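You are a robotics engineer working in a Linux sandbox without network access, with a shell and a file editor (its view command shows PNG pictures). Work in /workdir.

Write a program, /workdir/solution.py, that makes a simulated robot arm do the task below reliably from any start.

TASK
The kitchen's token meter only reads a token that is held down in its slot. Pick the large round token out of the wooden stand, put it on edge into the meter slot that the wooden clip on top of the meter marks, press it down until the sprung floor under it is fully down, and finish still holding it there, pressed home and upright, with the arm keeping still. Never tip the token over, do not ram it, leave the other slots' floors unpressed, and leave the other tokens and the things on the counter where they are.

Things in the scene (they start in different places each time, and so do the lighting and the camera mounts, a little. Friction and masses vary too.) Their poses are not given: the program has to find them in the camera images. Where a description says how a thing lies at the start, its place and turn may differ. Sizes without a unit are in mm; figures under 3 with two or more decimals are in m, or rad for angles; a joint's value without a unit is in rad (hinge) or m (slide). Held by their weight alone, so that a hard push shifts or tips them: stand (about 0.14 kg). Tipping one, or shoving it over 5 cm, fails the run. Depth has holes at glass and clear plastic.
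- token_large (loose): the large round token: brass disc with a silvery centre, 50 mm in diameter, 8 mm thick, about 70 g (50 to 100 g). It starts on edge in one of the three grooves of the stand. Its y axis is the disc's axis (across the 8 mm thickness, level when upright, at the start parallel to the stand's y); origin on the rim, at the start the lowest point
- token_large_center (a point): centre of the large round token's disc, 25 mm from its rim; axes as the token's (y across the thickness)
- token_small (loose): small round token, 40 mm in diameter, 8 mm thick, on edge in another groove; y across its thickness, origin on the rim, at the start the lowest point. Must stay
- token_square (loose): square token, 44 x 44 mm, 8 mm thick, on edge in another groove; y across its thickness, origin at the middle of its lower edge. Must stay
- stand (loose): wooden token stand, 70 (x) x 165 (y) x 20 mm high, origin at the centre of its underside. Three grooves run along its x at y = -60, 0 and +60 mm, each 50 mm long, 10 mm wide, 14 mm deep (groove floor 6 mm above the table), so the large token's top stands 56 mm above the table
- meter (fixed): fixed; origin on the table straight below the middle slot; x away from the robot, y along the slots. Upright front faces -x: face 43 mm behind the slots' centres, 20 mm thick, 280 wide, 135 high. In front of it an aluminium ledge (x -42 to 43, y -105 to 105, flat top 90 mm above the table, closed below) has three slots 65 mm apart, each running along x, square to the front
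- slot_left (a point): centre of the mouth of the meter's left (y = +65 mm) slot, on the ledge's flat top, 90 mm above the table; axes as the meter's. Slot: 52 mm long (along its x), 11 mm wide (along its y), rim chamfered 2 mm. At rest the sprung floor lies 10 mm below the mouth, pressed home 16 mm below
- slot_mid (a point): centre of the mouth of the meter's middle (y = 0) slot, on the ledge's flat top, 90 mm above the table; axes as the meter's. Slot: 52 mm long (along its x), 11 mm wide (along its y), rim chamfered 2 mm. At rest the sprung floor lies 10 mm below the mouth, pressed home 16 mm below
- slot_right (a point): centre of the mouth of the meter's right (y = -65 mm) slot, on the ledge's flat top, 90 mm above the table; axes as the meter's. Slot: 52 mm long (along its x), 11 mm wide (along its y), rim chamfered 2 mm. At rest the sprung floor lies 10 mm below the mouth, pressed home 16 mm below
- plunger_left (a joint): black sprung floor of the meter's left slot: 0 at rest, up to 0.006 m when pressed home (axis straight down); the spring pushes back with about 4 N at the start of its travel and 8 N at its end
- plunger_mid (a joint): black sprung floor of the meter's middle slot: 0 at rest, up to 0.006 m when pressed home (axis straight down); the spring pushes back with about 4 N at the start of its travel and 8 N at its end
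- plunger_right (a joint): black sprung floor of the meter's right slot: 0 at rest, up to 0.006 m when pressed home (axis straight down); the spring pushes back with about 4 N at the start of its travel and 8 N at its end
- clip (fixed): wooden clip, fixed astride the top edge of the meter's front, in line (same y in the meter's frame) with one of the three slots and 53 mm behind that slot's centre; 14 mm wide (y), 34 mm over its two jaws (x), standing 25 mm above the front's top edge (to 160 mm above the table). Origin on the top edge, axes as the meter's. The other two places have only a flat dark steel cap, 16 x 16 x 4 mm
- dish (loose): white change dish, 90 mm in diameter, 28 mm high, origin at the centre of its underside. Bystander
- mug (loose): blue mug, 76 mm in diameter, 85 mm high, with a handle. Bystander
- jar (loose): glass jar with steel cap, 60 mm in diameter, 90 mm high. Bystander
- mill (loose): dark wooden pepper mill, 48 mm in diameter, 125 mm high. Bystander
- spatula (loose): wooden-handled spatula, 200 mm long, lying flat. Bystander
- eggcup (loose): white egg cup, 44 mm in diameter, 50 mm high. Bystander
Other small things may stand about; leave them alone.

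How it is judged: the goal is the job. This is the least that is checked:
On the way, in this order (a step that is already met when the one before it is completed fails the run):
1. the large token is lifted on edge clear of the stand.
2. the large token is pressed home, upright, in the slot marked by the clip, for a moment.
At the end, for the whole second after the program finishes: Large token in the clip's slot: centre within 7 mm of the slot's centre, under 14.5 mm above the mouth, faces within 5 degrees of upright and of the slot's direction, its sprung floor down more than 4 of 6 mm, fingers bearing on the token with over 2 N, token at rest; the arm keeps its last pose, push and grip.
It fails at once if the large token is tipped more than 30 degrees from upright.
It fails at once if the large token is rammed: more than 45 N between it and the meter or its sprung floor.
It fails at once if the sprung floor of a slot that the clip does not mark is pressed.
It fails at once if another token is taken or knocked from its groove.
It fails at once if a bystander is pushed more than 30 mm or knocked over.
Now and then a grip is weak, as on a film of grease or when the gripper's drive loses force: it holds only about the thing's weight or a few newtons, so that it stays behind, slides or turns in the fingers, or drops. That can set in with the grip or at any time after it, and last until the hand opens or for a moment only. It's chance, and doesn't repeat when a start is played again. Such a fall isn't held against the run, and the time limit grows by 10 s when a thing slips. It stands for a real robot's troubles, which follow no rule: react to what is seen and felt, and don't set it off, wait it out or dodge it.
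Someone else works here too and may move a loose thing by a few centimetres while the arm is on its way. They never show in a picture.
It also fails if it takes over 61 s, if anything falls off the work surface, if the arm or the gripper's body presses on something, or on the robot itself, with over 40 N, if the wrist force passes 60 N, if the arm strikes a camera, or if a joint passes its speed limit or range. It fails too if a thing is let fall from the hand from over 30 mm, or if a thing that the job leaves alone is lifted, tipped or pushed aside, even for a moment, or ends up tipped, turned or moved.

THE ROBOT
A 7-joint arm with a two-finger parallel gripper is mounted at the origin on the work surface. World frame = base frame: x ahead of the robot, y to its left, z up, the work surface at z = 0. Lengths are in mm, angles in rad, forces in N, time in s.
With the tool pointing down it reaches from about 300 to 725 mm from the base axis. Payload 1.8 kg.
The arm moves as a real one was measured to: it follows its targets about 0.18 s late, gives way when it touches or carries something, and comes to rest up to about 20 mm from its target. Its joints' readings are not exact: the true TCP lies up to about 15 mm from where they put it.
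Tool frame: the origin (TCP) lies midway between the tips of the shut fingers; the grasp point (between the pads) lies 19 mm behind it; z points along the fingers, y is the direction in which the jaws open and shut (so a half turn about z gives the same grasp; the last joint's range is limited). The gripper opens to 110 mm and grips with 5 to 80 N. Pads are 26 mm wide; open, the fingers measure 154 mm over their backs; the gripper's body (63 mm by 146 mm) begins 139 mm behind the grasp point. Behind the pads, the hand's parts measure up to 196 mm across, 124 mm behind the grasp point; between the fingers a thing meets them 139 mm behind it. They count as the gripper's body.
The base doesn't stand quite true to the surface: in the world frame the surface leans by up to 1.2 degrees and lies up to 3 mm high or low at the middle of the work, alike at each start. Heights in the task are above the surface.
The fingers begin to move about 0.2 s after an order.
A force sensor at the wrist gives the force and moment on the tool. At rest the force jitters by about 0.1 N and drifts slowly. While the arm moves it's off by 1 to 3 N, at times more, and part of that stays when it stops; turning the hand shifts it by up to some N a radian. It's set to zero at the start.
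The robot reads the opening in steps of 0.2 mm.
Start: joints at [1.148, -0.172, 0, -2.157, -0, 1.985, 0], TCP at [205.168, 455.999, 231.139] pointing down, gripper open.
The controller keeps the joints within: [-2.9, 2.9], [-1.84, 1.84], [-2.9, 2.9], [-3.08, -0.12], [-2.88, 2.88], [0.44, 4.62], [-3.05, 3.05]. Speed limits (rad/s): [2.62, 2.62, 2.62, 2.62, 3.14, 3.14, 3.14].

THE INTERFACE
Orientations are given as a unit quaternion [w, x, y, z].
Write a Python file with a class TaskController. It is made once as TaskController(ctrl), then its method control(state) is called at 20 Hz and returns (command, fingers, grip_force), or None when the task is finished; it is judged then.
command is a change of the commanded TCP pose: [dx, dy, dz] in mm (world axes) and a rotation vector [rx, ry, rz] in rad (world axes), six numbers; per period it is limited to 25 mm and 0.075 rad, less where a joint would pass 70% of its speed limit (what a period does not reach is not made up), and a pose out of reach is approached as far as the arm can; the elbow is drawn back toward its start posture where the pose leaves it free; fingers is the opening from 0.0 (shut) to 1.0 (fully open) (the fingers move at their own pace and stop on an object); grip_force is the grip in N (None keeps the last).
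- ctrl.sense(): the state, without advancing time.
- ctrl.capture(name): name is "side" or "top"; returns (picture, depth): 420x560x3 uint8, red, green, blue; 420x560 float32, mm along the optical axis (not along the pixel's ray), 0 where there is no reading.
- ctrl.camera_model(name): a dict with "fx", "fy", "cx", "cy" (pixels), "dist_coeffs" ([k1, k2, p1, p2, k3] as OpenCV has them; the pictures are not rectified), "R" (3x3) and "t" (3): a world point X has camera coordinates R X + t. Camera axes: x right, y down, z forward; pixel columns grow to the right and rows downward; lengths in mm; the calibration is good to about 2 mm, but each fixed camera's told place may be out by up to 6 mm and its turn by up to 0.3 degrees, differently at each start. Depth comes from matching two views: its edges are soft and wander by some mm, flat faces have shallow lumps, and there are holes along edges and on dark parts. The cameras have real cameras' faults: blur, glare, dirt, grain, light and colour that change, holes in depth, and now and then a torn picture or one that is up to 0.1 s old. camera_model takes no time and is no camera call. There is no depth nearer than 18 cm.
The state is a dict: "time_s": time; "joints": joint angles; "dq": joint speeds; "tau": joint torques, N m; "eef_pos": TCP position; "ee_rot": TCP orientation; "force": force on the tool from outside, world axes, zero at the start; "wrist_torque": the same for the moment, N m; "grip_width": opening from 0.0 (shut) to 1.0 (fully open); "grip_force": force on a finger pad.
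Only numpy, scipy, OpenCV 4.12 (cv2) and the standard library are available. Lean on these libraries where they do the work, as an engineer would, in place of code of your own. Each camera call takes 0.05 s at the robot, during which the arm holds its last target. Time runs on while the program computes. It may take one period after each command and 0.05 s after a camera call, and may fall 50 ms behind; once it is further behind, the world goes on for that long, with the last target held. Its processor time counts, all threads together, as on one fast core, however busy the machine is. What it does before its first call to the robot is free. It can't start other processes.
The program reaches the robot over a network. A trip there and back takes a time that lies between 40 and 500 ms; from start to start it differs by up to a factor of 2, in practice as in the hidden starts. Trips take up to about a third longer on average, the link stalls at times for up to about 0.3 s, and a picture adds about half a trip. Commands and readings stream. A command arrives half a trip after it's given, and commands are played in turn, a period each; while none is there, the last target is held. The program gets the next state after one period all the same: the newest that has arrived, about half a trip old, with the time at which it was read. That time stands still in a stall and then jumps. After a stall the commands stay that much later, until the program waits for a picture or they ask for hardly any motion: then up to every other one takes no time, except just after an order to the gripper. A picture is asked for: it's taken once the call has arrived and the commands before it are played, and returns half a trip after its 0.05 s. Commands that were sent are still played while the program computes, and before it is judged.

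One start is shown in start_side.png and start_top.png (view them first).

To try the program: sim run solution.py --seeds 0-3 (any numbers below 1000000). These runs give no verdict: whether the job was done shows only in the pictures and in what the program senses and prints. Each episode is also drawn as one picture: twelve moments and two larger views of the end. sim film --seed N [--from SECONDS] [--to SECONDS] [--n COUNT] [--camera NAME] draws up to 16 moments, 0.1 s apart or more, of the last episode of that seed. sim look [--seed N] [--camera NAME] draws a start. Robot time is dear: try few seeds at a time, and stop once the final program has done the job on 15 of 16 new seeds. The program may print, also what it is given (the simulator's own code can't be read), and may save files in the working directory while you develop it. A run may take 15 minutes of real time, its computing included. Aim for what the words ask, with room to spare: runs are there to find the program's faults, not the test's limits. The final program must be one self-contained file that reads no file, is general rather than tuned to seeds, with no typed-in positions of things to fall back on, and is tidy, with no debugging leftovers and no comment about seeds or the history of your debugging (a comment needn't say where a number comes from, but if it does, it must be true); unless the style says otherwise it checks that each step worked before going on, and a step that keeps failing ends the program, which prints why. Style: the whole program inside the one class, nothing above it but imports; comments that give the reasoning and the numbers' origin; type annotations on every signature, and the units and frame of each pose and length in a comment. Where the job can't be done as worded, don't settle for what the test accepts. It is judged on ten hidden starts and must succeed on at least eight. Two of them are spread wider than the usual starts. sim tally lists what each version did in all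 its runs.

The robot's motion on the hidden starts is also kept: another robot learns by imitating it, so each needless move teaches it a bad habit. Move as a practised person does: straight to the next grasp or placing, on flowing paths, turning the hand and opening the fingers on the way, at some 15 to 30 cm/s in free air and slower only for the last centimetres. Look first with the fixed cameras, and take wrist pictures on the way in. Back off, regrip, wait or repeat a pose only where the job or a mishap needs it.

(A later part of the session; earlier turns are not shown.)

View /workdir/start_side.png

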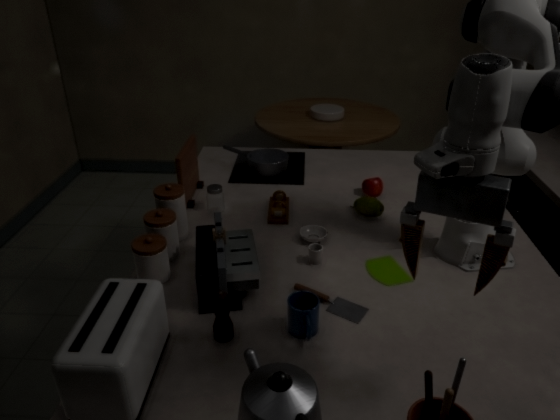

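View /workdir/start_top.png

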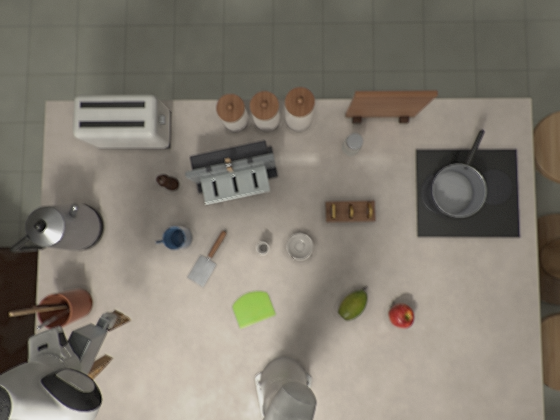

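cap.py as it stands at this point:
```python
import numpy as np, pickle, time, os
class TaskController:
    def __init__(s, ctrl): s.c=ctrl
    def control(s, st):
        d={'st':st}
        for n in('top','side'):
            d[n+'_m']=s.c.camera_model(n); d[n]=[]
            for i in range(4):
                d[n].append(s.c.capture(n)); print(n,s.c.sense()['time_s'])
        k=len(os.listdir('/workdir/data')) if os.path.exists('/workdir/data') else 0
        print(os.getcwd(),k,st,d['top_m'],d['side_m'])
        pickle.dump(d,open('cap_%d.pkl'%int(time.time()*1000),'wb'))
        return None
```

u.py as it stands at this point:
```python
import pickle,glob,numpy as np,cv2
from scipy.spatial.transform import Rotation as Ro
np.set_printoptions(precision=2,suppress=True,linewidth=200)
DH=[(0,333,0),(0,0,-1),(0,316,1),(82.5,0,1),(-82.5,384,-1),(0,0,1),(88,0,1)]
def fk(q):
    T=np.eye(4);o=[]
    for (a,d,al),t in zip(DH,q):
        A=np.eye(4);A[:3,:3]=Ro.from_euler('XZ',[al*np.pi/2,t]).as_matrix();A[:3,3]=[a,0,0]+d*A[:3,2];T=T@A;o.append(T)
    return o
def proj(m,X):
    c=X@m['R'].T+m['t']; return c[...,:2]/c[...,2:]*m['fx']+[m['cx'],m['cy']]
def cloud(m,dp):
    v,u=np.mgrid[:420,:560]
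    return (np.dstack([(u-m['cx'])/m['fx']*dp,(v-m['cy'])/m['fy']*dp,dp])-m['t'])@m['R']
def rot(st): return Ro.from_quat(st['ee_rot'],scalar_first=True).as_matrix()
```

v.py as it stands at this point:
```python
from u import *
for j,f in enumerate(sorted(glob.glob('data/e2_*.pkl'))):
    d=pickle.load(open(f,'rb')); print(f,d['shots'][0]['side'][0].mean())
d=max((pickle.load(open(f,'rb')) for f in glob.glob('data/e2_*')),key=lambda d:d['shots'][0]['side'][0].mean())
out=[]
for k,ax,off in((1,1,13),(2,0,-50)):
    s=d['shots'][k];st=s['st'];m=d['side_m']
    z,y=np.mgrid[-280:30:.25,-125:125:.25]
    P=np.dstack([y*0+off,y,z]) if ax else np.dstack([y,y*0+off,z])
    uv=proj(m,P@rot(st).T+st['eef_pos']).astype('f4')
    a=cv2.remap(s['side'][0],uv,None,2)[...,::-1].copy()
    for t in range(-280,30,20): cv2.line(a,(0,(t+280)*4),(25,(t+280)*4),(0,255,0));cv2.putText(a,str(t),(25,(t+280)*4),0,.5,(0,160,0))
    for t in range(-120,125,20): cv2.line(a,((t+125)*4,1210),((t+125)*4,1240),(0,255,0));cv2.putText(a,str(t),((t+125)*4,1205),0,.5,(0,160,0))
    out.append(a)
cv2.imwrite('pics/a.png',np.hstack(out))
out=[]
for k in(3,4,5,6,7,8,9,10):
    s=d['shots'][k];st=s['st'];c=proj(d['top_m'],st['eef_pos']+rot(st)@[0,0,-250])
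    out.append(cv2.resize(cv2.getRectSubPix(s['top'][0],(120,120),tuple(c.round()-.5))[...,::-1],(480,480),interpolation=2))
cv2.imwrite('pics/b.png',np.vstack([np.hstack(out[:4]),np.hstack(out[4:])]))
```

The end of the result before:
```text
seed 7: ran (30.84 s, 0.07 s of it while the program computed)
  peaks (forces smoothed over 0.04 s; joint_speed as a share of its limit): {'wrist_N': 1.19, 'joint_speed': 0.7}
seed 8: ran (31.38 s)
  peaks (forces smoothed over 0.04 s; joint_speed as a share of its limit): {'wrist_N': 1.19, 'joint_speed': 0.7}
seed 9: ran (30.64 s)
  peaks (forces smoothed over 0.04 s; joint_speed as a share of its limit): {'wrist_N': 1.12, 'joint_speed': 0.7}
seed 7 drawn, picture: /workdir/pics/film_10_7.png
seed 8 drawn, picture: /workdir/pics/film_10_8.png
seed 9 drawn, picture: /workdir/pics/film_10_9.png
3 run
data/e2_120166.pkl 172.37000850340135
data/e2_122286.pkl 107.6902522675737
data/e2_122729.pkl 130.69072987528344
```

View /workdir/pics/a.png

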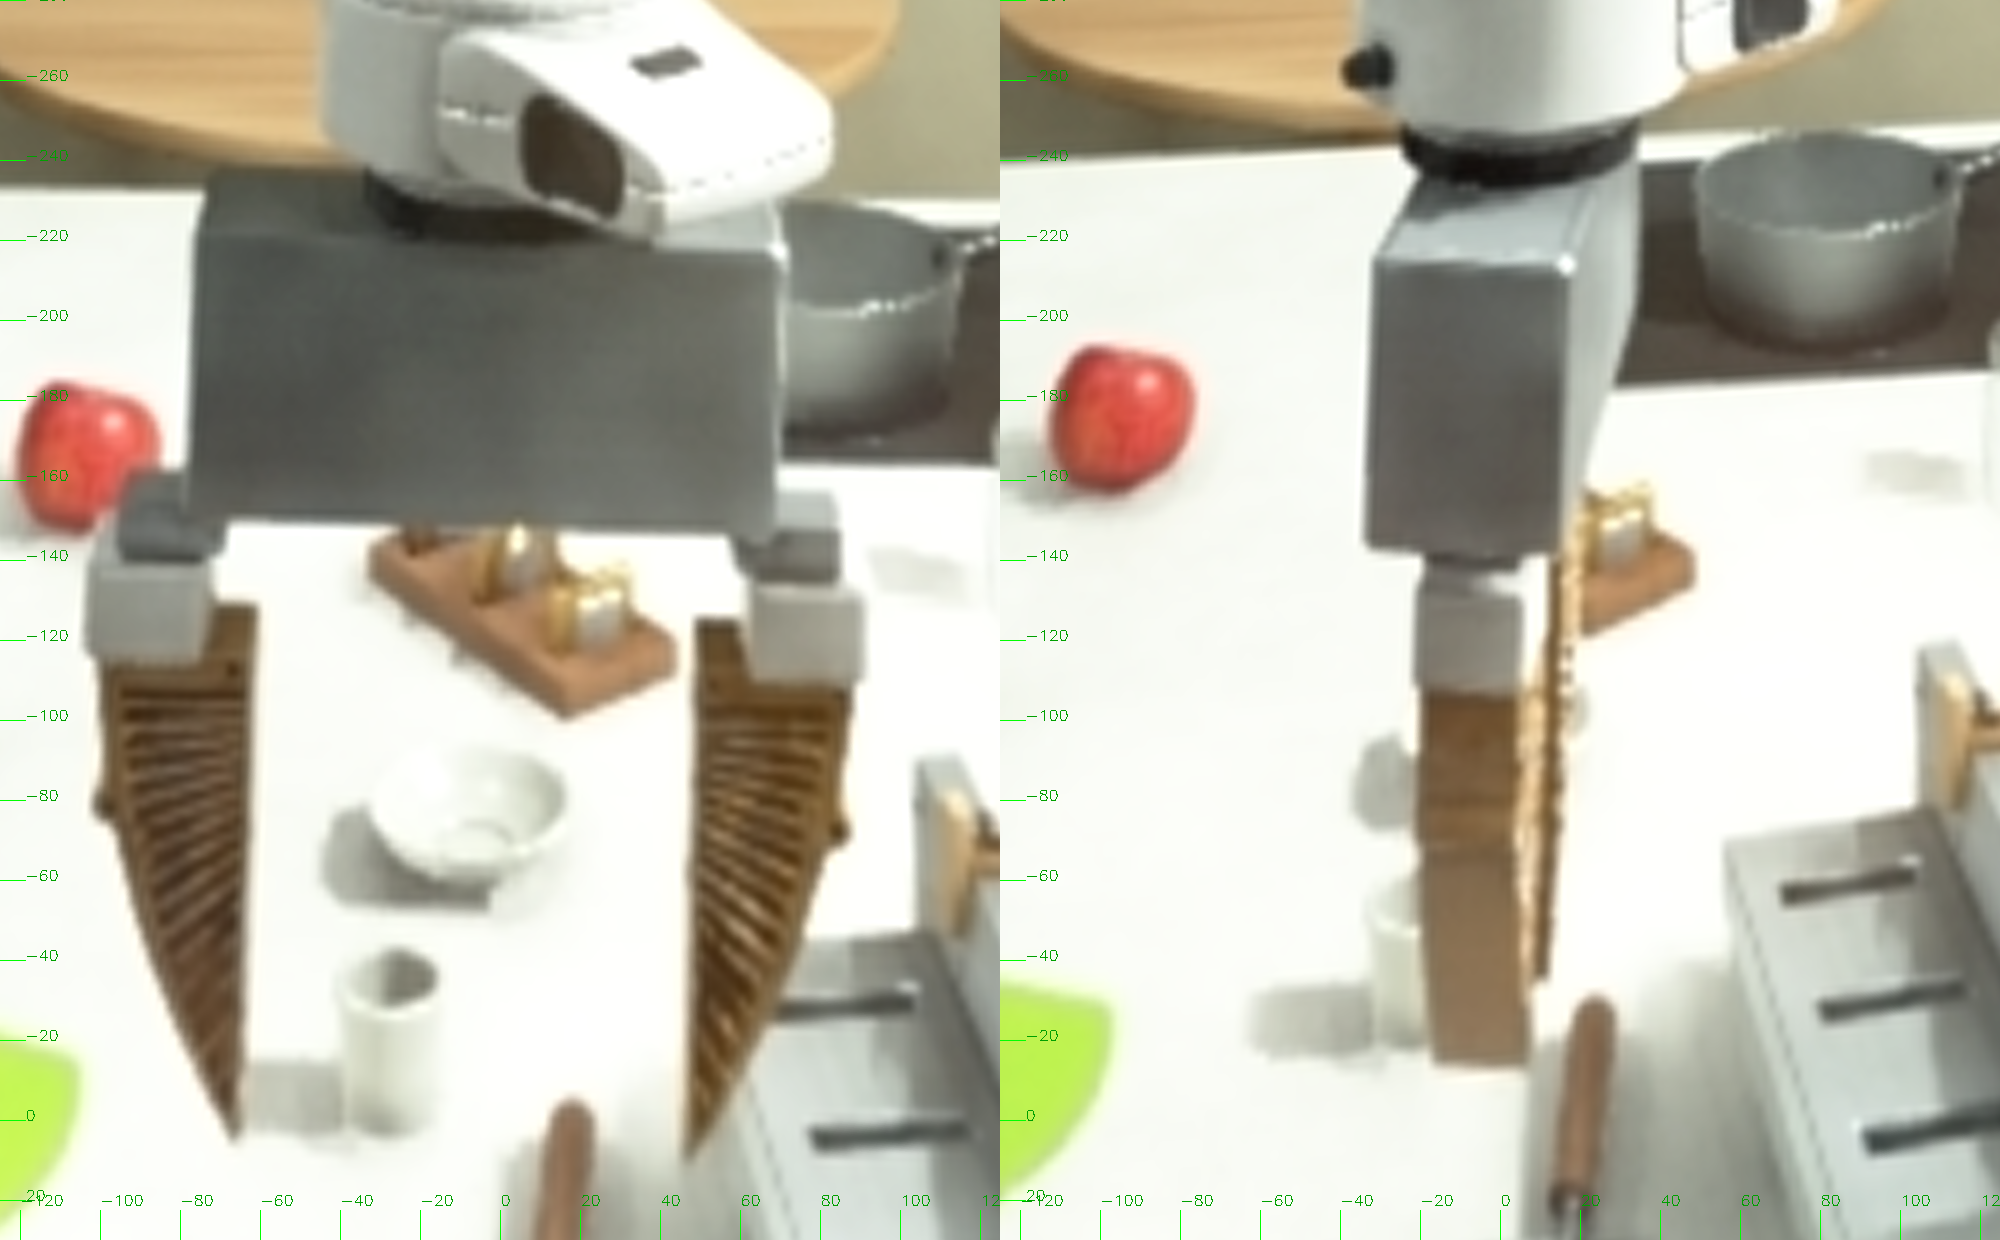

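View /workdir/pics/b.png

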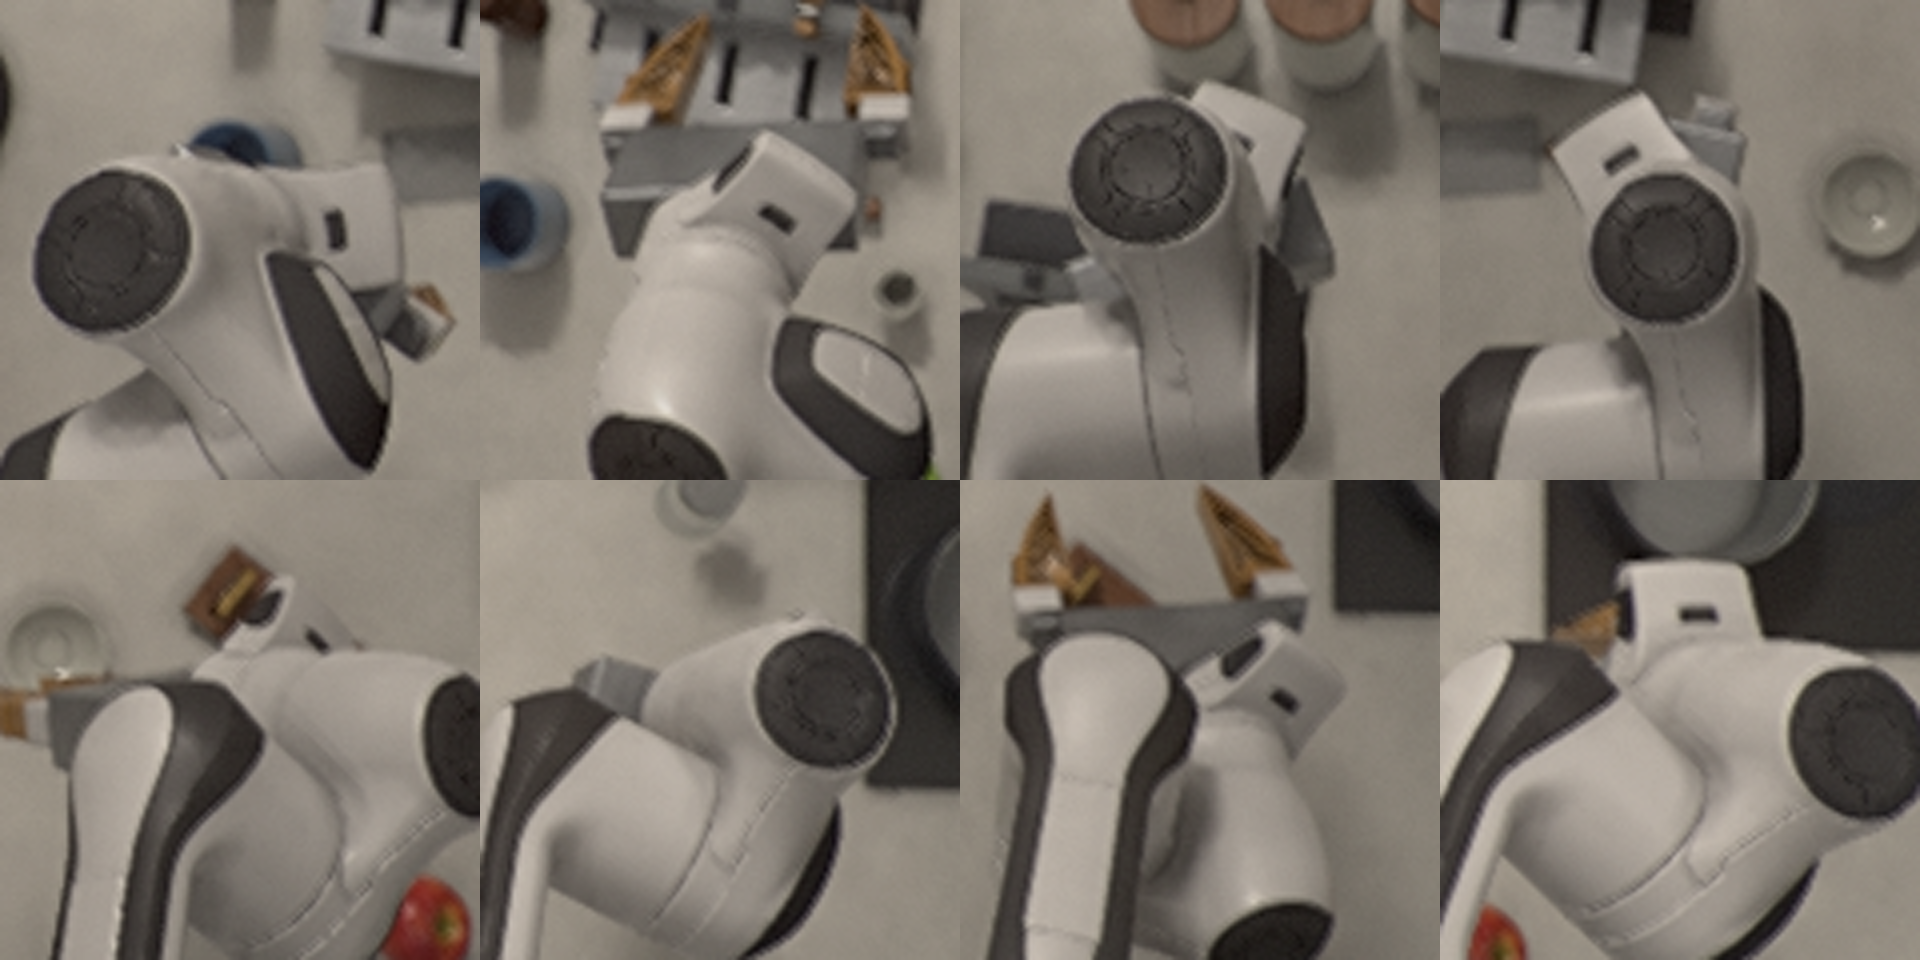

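```bash
cd /workdir; cat > cap.py <<'E'
import pickle
class TaskController:
    def __init__(s, ctrl): s.c=ctrl
    def control(s, st):
        d={n+'_m':s.c.camera_model(n) for n in('top','side')}
        d['shots']=[{'st':st,'top':s.c.capture('top'),'side':s.c.capture('side'),'top2':s.c.capture('top')}]
        k=int(abs(d['top_m']['t'][2])*100);print(k)
        pickle.dump(d,open('data/s_%d.pkl'%k,'wb'))
E
sim run cap.py --seeds 10-29 | grep -v -e peaks -e printed | paste - - | head -30
cat > per.py <<'E'
from __future__ import annotations
import cv2
import numpy as np
from scipy.spatial.transform import Rotation
class P:
    LINKS=((0,333,0),(0,0,-1),(0,316,1),(82.5,0,1),(-82.5,384,-1),(0,0,1),(88,0,1))
    CAMERA={'top':slice(0,7),'side':slice(7,14)}
    JOINTS=slice(14,21);TABLE=slice(21,24);METER=slice(24,27);STAND=slice(27,30);HELD=slice(30,32)
    SPREAD=np.array(2*[3.5,3.5,3.5,.003,.003,.003,.004]+7*[.01]+[3,.02,.02]+2*[20,20,.2]+[5,5])
    G=np.array([24,73,-152,-226, 12,13,1,22,33,37,0, 12,43,-118,-143,13.5, 0,0,-428,36,36,0,0,0.])
    def __init__(self,models):
        self.models=models;self.x=np.zeros(len(self.SPREAD));self.cov=np.diag(self.SPREAD**2)
    def _camera(self,name,x):
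        m=self.models[name];e=x[self.CAMERA[name]]
        return cv2.Rodrigues(e[3:6])[0]@m['R'],e[:3]-m['R'].T@m['t']
    def _project(self,name,pts,x):
        R,c=self._camera(name,x);m=self.models[name];p=(pts-c)@R.T
        return p[...,:2]/p[...,2:]*[m['fx'],m['fy']]+[m['cx'],m['cy']]
    def _unproject(self,name,u,v,d,x):
        R,c=self._camera(name,x);m=self.models[name];d=d*(1+x[self.CAMERA[name]][6])
        return np.stack([(u-m['cx'])/m['fx']*d,(v-m['cy'])/m['fy']*d,d],-1)@R+c
    def _arm(self,q):
        T=np.eye(4);out=[]
        for (a,d,tw),t in zip(self.LINKS,q):
            c,s,ct=np.cos(t),np.sin(t),1-abs(tw)
            T=T@np.array([[c,-s,0,a],[s*ct,c*ct,-tw,-tw*d],[s*tw,c*tw,ct,ct*d],[0,0,0,1]]);out.append(T)
        T[:3,3]+=348.3*T[:3,2]
        return T
    def _on_table(self,place,x):
        z,sx,sy=x[self.TABLE];T=np.eye(4)
        T[:3,:3]=cv2.Rodrigues(np.array([sy,-sx,0.]))[0]@cv2.Rodrigues(np.array([0.,0,place[2]]))[0]
        T[:3,3]=place[0],place[1],z+sx*(place[0]-500)+sy*place[1]
        return T
    def _height(self,p,x):
        z,sx,sy=x[self.TABLE];return p[...,2]-z-sx*(p[...,0]-500)-sy*p[...,1]
    @staticmethod
    def _box(xs,ys,zs): return np.array([[a,b,c] for a in xs for b in ys for c in zs],float)
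    @staticmethod
    def _placed(T,solids): return [s@T[:3,:3].T+T[:3,3] for s in solids]
    def hand(self,w,G=None):
        g=self.G if G is None else G
        o=[self._box((-g[0],g[0]),(-g[1],g[1]),g[2:4])]
        w=w+g[23]
        for s in(-1,1):
            o.append(np.array([[a*hw,s*(w+t),z] for a in(-1,1) for hw,t,z in((g[4],0,g[10]),(g[4],g[6],g[10]),((g[4]+g[5])/2+.2,g[7],-45),(g[5],g[8],-80),(g[5],g[9],-118),(g[5],0,-125))]))
            o.append(self._box((-g[15],g[15]),(s*(w+g[11]),s*(w+g[12])),g[13:15]))
        return o
    def cap(self,G=None):
        g=self.G if G is None else G
        a=np.arange(24)*np.pi/12;c,s=np.cos(a),np.sin(a)
        return [np.c_[g[16]+g[19]*c,g[17]+g[20]*s,g[18]+g[21]*c+g[22]*np.cos(2*a)]]
    def _outline(self,name,solids,hidden=()):
        px=[self._project(name,s,self.x) for s in solids]
        hulls=[cv2.convexHull(p.astype('f4'),returnPoints=False)[:,0] for p in px]
        starts=np.cumsum([0]+[len(s) for s in solids]);allpx=np.vstack(px)
        first=np.concatenate([h+k for h,k in zip(hulls,starts)]);second=np.concatenate([np.roll(h,-1)+k for h,k in zip(hulls,starts)])
        al=allpx[second]-allpx[first];L=np.linalg.norm(al,axis=1)+1e-9;n=np.round(L/2).astype(int)
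        e=np.repeat(np.arange(len(n)),n);t=np.concatenate([(np.arange(k)+.5)/max(k,1) for k in n])
        I=np.eye(len(allpx));W=I[first[e]]*(1-t[:,None])+I[second[e]]*t[:,None]
        nor=(al[:,::-1]*[1,-1]/L[:,None])[e];p=W@allpx
        mask=self._mask(name,list(solids)+list(hidden))
        keep=(self._sample(mask,(p+2*nor)[None])[0]<.05)&(p>4).all(1)&(p<[555,415]).all(1)
        if len(hidden): keep&=self._sample(self._mask(name,hidden),(p-2*nor)[None])[0]<.05
        return W[keep],p[keep],nor[keep]
    def _mask(self,name,solids):
        m=np.zeros((420,560),'f4')
        for s in solids: cv2.fillConvexPoly(m,cv2.convexHull(np.round(self._project(name,s,self.x)*16).astype('i4')),1,shift=4)
        return m
    @staticmethod
    def _sample(im,p): return cv2.remap(im,p.astype('f4'),None,cv2.INTER_LINEAR,borderMode=cv2.BORDER_REPLICATE)
    def _contrast(self,im,p,nor):
        return np.linalg.norm(self._sample(im,p+.75*nor[:,None])-self._sample(im,p-.75*nor[:,None]),axis=-1)
    def _shift(self,im,p,nor,r):
        g=np.mgrid[-r:r+1,-r:r+1].reshape(2,-1).T
        sc=np.sqrt(self._contrast(im,p[:,None]+g,nor)).mean(0);k=sc.argmax()
        return g[k],sc[k]/np.median(sc)
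    def _edges(self,im,p,nor,r):
        o=np.arange(-r,r+.01,.25);c=self._contrast(im,p[:,None]+o[:,None]*nor[:,None],nor)
        c=cv2.GaussianBlur(c,(7,1),1.5,borderType=cv2.BORDER_REPLICATE)
        k=c.argmax(1);pk=c.max(1);w=pk**2/(pk**2+(.5*np.median(pk))**2+1e-9)*((k>0)&(k<len(o)-1))
        return p+o[k,None]*nor,w
    def _jac(self,f):
        f0=f(self.x);return f0,np.stack([(f(self.x+d)-f0)/d.max() for d in np.diag(self.SPREAD*1e-3)],-1)
    def _solve(self,J,r,w,sigma,outlier,step):
        info=np.linalg.inv(self.cov)
        for i in range(6):
            k=w/sigma**2/(1+((r-J@step)/outlier)**2) if step is not None else w/sigma**2
            H=info+(J.T*k)@J;step=np.linalg.solve(H,J.T@(k*r))
        return step,np.linalg.inv(H)
    def _fit(self,name,im,solids,frame,reach,hidden=()):
        W,p,nor=self._outline(name,self._placed(frame(self.x),solids),hidden)
        if len(p)<8: return 0
        V=np.vstack(solids)
        _,J=self._jac(lambda x:((W@self._project(name,self._placed(frame(x),[V])[0],x))*nor).sum(1))
        at=p+self._shift(im,p,nor,reach)[0];step=None
        for r in(2.5,2,1.5):
            e,w=self._edges(im,at,nor,r);res=((e-p)*nor).sum(1)
            step,cov=self._solve(J,res,w,1.,.5,step)
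            at=e+(J@step-res)[:,None]*nor
        good=float(np.mean((abs(res-J@step)<.6)&(w>.2)))
        self.x=self.x+step;self.cov=cov;self.dbg.append((name,at,e,w))
        return good
    dbg=[]
    def _level(self,name,depth):
        v,u=np.mgrid[4:420:8,4:560:8];d=cv2.medianBlur(depth,5)[v,u];p=self._unproject(name,u,v,d,self.x)
        k=(d>0)&(abs(self._height(p,self.x))<25)&(p[...,0]>150)&(np.hypot(p[...,0],p[...,1])<800)
        h,J=self._jac(lambda x:self._height(self._unproject(name,u[k],v[k],d[k],x),x))
        step,self.cov=self._solve(J,-h,np.ones(len(h)),5,3,None);self.x=self.x+step
    def _find(self,mask,z,size):
        gx,gy=np.mgrid[200:850:4,-560:560:4].astype(float);g=np.dstack([gx,gy,gx*0]);g[...,2]=z-self._height(g,self.x)
        plan=self._sample(mask.astype('f4'),self._project('top',g,self.x))
        a,b=np.mgrid[-132:133:4,-132:133:4];best=(-1,None)
        for yaw in np.radians(np.arange(-88,90,4)):
            out=np.maximum(abs(a*np.cos(yaw)+b*np.sin(yaw))-size[0]/2,abs(b*np.cos(yaw)-a*np.sin(yaw))-size[1]/2)
            i,r=out<0,(out>0)&(out<12)
            sc=cv2.filter2D(plan,-1,(i/i.sum()-r/r.sum()).astype('f4'),borderType=0);k=sc.argmax()
            if sc.flat[k]>best[0]: best=sc.flat[k],np.array([gx.flat[k],gy.flat[k],yaw])
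        return best
    def _warmth(self,im,h):
        im=cv2.GaussianBlur(im,(0,0),.8)/np.median(im[abs(h)<5][::7],0)
        return (im[...,0]-im[...,2])/(im[...,0]+im[...,2]+.05)
    def survey(self,s):
        self.dbg=[]
        ims={n:s[n][0].astype('f4') for n in('top','side')}
        for n in ims:self._level(n,s[n][1])
        v,u=np.mgrid[:420,:560];d=s['top'][1];d=np.where(d>0,d,cv2.medianBlur(d,5))
        h=self.h=(self._height(self._unproject('top',u,v,d,self.x),self.x)).astype('f4');h[d==0]=-50
        warm=self.warm=self._warmth(ims['top'],h)
        a,self.x[self.METER]=self._find(abs(h-90)<14,90,(85,210))
        b,self.x[self.STAND]=self._find((h>8)&(h<70)&(warm>.12),20,(70,165))
        M=lambda x:self._on_table(x[self.METER],x);S=lambda x:self._on_table(x[self.STAND],x)
        slots=[self._box((-27,27),(y-6.5,y+6.5),(89,)) for y in(-65,0,65)]
        shell=[self._box((-42,43),(-105,105),(90,)),self._box((43,63),(-140,140),(0,135))]
        q=[a,b]
        for n in ims:
            q.append(self._fit(n,ims[n],shell,M,4))
            q.append(self._fit(n,ims[n],slots,M,1,self._placed(M(self.x),shell[1:])))
            q.append(self._fit(n,ims[n],[self._box((-35,35),(-82.5,82.5),(0,20))],S,3,self._placed(S(self.x),[self._box((-20,20),(y-4,y+4),(25,54)) for y in(-60,0,60)])))
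        return np.array(q)
    def see_hand(self,s,which=('side','top','cap'),reach=8):
        q=[]
        for n in which:
            st=s.get('st_top',s['st']) if n!='side' else s['st']
            if n=='cap': q.append(self._fit('top',s['top'][0].astype('f4'),self.cap(),lambda x:self._arm((st['joints']+x[self.JOINTS])*[1,1,1,1,1,1,0]),reach))
            else: q.append(self._fit(n,s[n][0].astype('f4'),self.hand(st['grip_width']*55),lambda x:self._arm(st['joints']+x[self.JOINTS]),reach))
        return np.array(q)
E
cat >> u.py <<'E'
def crop(im,c,r,dbg=(),n=None,S=320):
    c=np.round(c);a=cv2.getRectSubPix(im,(2*r,2*r),(c[0]-.5,c[1]-.5))[...,::-1];a=np.clip(a*220./np.percentile(a,90),0,255).astype('u1');a=cv2.resize(a,(S,S),interpolation=2)
    for m,at,e,w in dbg:
        if m==n:
            for P,col in((e[w>.2],(0,0,255)),(at,(0,255,0))):
                for p in P: cv2.circle(a,tuple(((p-c+r+.5)*S/2/r).astype(int).tolist()),1,col,-1)
    return a
def grid(L,n):
    L=L+[L[0]*0]*(-len(L)%n);return np.vstack([np.hstack(L[i:i+n]) for i in range(0,len(L),n)])
E
cat > v.py <<'E'
from u import *
from per import P
import time
cv2.setNumThreads(1)
L=[]
for f in sorted(glob.glob('data/s_*.pkl')):
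    d=pickle.load(open(f,'rb'));p=P({n:d[n+'_m'] for n in('top','side')});s=d['shots'][0]
    t=time.time();q=p.survey(s);x=p.x
    print(f[7:13],'%.2f'%(time.time()-t),q,x[p.METER],x[p.STAND],x[p.TABLE]*[1,1e3,1e3],x[[6,13]]*1e3)
    for n in('top','side'):
        for k,z,r in((p.METER,90,56),(p.STAND,20,32)): L.append(crop(s[n][0],p._project(n,np.r_[x[k][:2],z],x),r,p.dbg,n,400))
cv2.imwrite('pics/a.png',grid(L[:16],4))
E
OMP_NUM_THREADS=1 python3 v.py
```

View /workdir/pics/a.png

```text
seed 10: ran (2.06 s)	    125335
seed 11: ran (1.99 s)	    123258
seed 12: ran (1.96 s)	    121844
seed 13: ran (2.23 s)	    123903
seed 14: ran (2.2 s)	    123810
seed 15: ran (1.92 s)	    123147
seed 16: ran (2.19 s)	    122043
seed 17: ran (1.98 s)	    122999
seed 18: ran (2.05 s)	    123871
seed 19: ran (2.29 s)	    122584
seed 20: ran (2.15 s)	    124333
seed 21: ran (2.38 s)	    121402
seed 22: ran (1.98 s)	    119848
seed 23: ran (2.13 s)	    124763
seed 24: ran (2.02 s)	    122007
seed 25: ran (2.25 s)	    123900
seed 26: ran (2.25 s)	    124816
seed 27: ran (2.01 s)	    123633
seed 28: ran (2.13 s)	    123401
seed 29: ran (2.09 s)	    121205
20 run	
119848 0.22 [0.85 0.89 0.85 0.83 0.77 0.7  0.98 0.76] [551.64  48.     0.07] [ 507.4  -216.15    0.12] [ 1.48  9.66 -3.23] [-1.77  3.61]
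121205 0.22 [0.79 0.89 0.78 0.78 0.78 0.66 1.   1.  ] [580.   122.56  -0.12] [ 400.71 -346.23   -0.29] [-1.02  7.69 -4.16] [-2.05  0.7 ]
121402 0.21 [0.88 0.9  0.8  0.89 0.67 0.78 0.8  0.94] [665.19 155.78  -0.2 ] [ 365.57 -328.45   -0.38] [-0.26 10.79 -4.33] [ 2.17 -0.95]
121844 0.21 [0.87 0.91 0.77 0.57 0.81 0.51 0.81 0.5 ] [574.88 201.32  -0.16] [ 562.31 -290.85   -0.03] [ 1.37 12.5  -3.65] [-1.22  2.69]
122007 0.21 [0.86 0.91 0.78 0.52 0.52 0.71 0.22 0.49] [563.81  18.03   0.  ] [ 502.12 -196.65    0.44] [ 0.51  9.87 -6.07] [-1.16 -3.39]
122043 0.21 [0.86 0.93 0.54 0.51 0.64 0.7  0.95 0.31] [539.46 132.47  -0.08] [ 537.03 -166.53    0.23] [ 2.46 12.38 -6.19] [-1.37  1.25]
122584 0.21 [0.84 0.9  0.82 0.6  0.6  0.58 0.31 0.58] [587.3  225.72  -0.22] [ 388.52 -241.12   -0.42] [ 0.47 10.61 -3.88] [-0.44 -1.06]
122999 0.21 [0.84 0.9  0.6  0.7  0.77 0.75 0.65 0.77] [571.47 -30.29  -0.07] [ 485.58 -275.31   -0.19] [ 1.35  9.13 -5.41] [ 0.34 -1.47]
123147 0.21 [0.78 0.92 0.82 0.96 0.91 0.74 0.96 0.44] [603.59  51.29  -0.22] [ 388.82 -249.91    0.57] [ 1.37  7.92 -4.67] [4.48 2.13]
123258 0.21 [0.85 0.87 0.65 0.98 0.78 0.57 1.   0.7 ] [474.86 151.62  -0.24] [ 419.94 -253.82    0.06] [ 0.52  8.38 -5.31] [-3.48 -1.14]
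123401 0.21 [0.84 0.9  0.82 0.86 0.75 0.73 1.   0.8 ] [573.62 191.6   -0.23] [ 481.55 -213.     -0.35] [ 0.77 10.45 -5.53] [1.46 0.41]
123633 0.21 [0.81 0.89 0.88 0.83 0.73 0.8  0.95 1.  ] [608.14 -31.16  -0.09] [ 372.94 -237.41    0.23] [ 1.47  9.07 -8.95] [0.72 2.5 ]
123810 0.21 [0.81 0.76 0.69 0.69 0.43 0.81 1.   0.18] [626.5   86.13   0.18] [ 643.04 -234.68    0.48] [ 1.82 10.48 -6.22] [-2.49  0.78]
123871 0.21 [0.86 0.89 0.68 0.87 0.67 0.74 0.93 0.98] [637.52 106.08  -0.21] [ 523.15 -207.15    0.03] [-1.43 11.33 -3.05] [1.19 2.54]
123900 0.22 [0.84 0.9  0.8  0.74 0.71 0.71 0.83 0.69] [571.31 -59.26  -0.07] [ 450.73 -249.64   -0.28] [ 0.76  9.25 -4.88] [-1.39 -1.93]
123903 0.22 [0.85 0.9  0.65 0.89 0.62 0.77 0.8  0.94] [622.36 115.95  -0.12] [ 442.76 -320.99    0.18] [ 1.79 10.04 -5.12] [-0.09  3.64]
124333 0.22 [0.87 0.89 0.55 0.87 0.58 0.73 1.   1.  ] [576.46 192.35   0.01] [ 361.72 -405.9    -0.28] [ 1.96  9.68 -7.64] [2.12 0.99]
124763 0.22 [0.86 0.86 0.88 0.93 0.68 0.74 0.97 0.8 ] [583.8  152.25  -0.19] [ 565.11 -283.7    -0.54] [ 0.92  9.1  -5.47] [0.98 1.83]
124816 0.22 [0.83 0.91 0.59 0.84 0.72 0.71 0.97 0.69] [540.8  -51.43   0.1 ] [ 449.89 -199.34    0.51] [-0.1  10.22 -4.41] [-1.15 -1.45]
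125335 0.22 [0.81 0.92 0.71 0.96 0.67 0.69 0.77 0.9 ] [657.62 -26.72  -0.18] [ 549.23 -291.18    0.26] [-0.83  8.37 -2.27] [-4.16  4.61]
```

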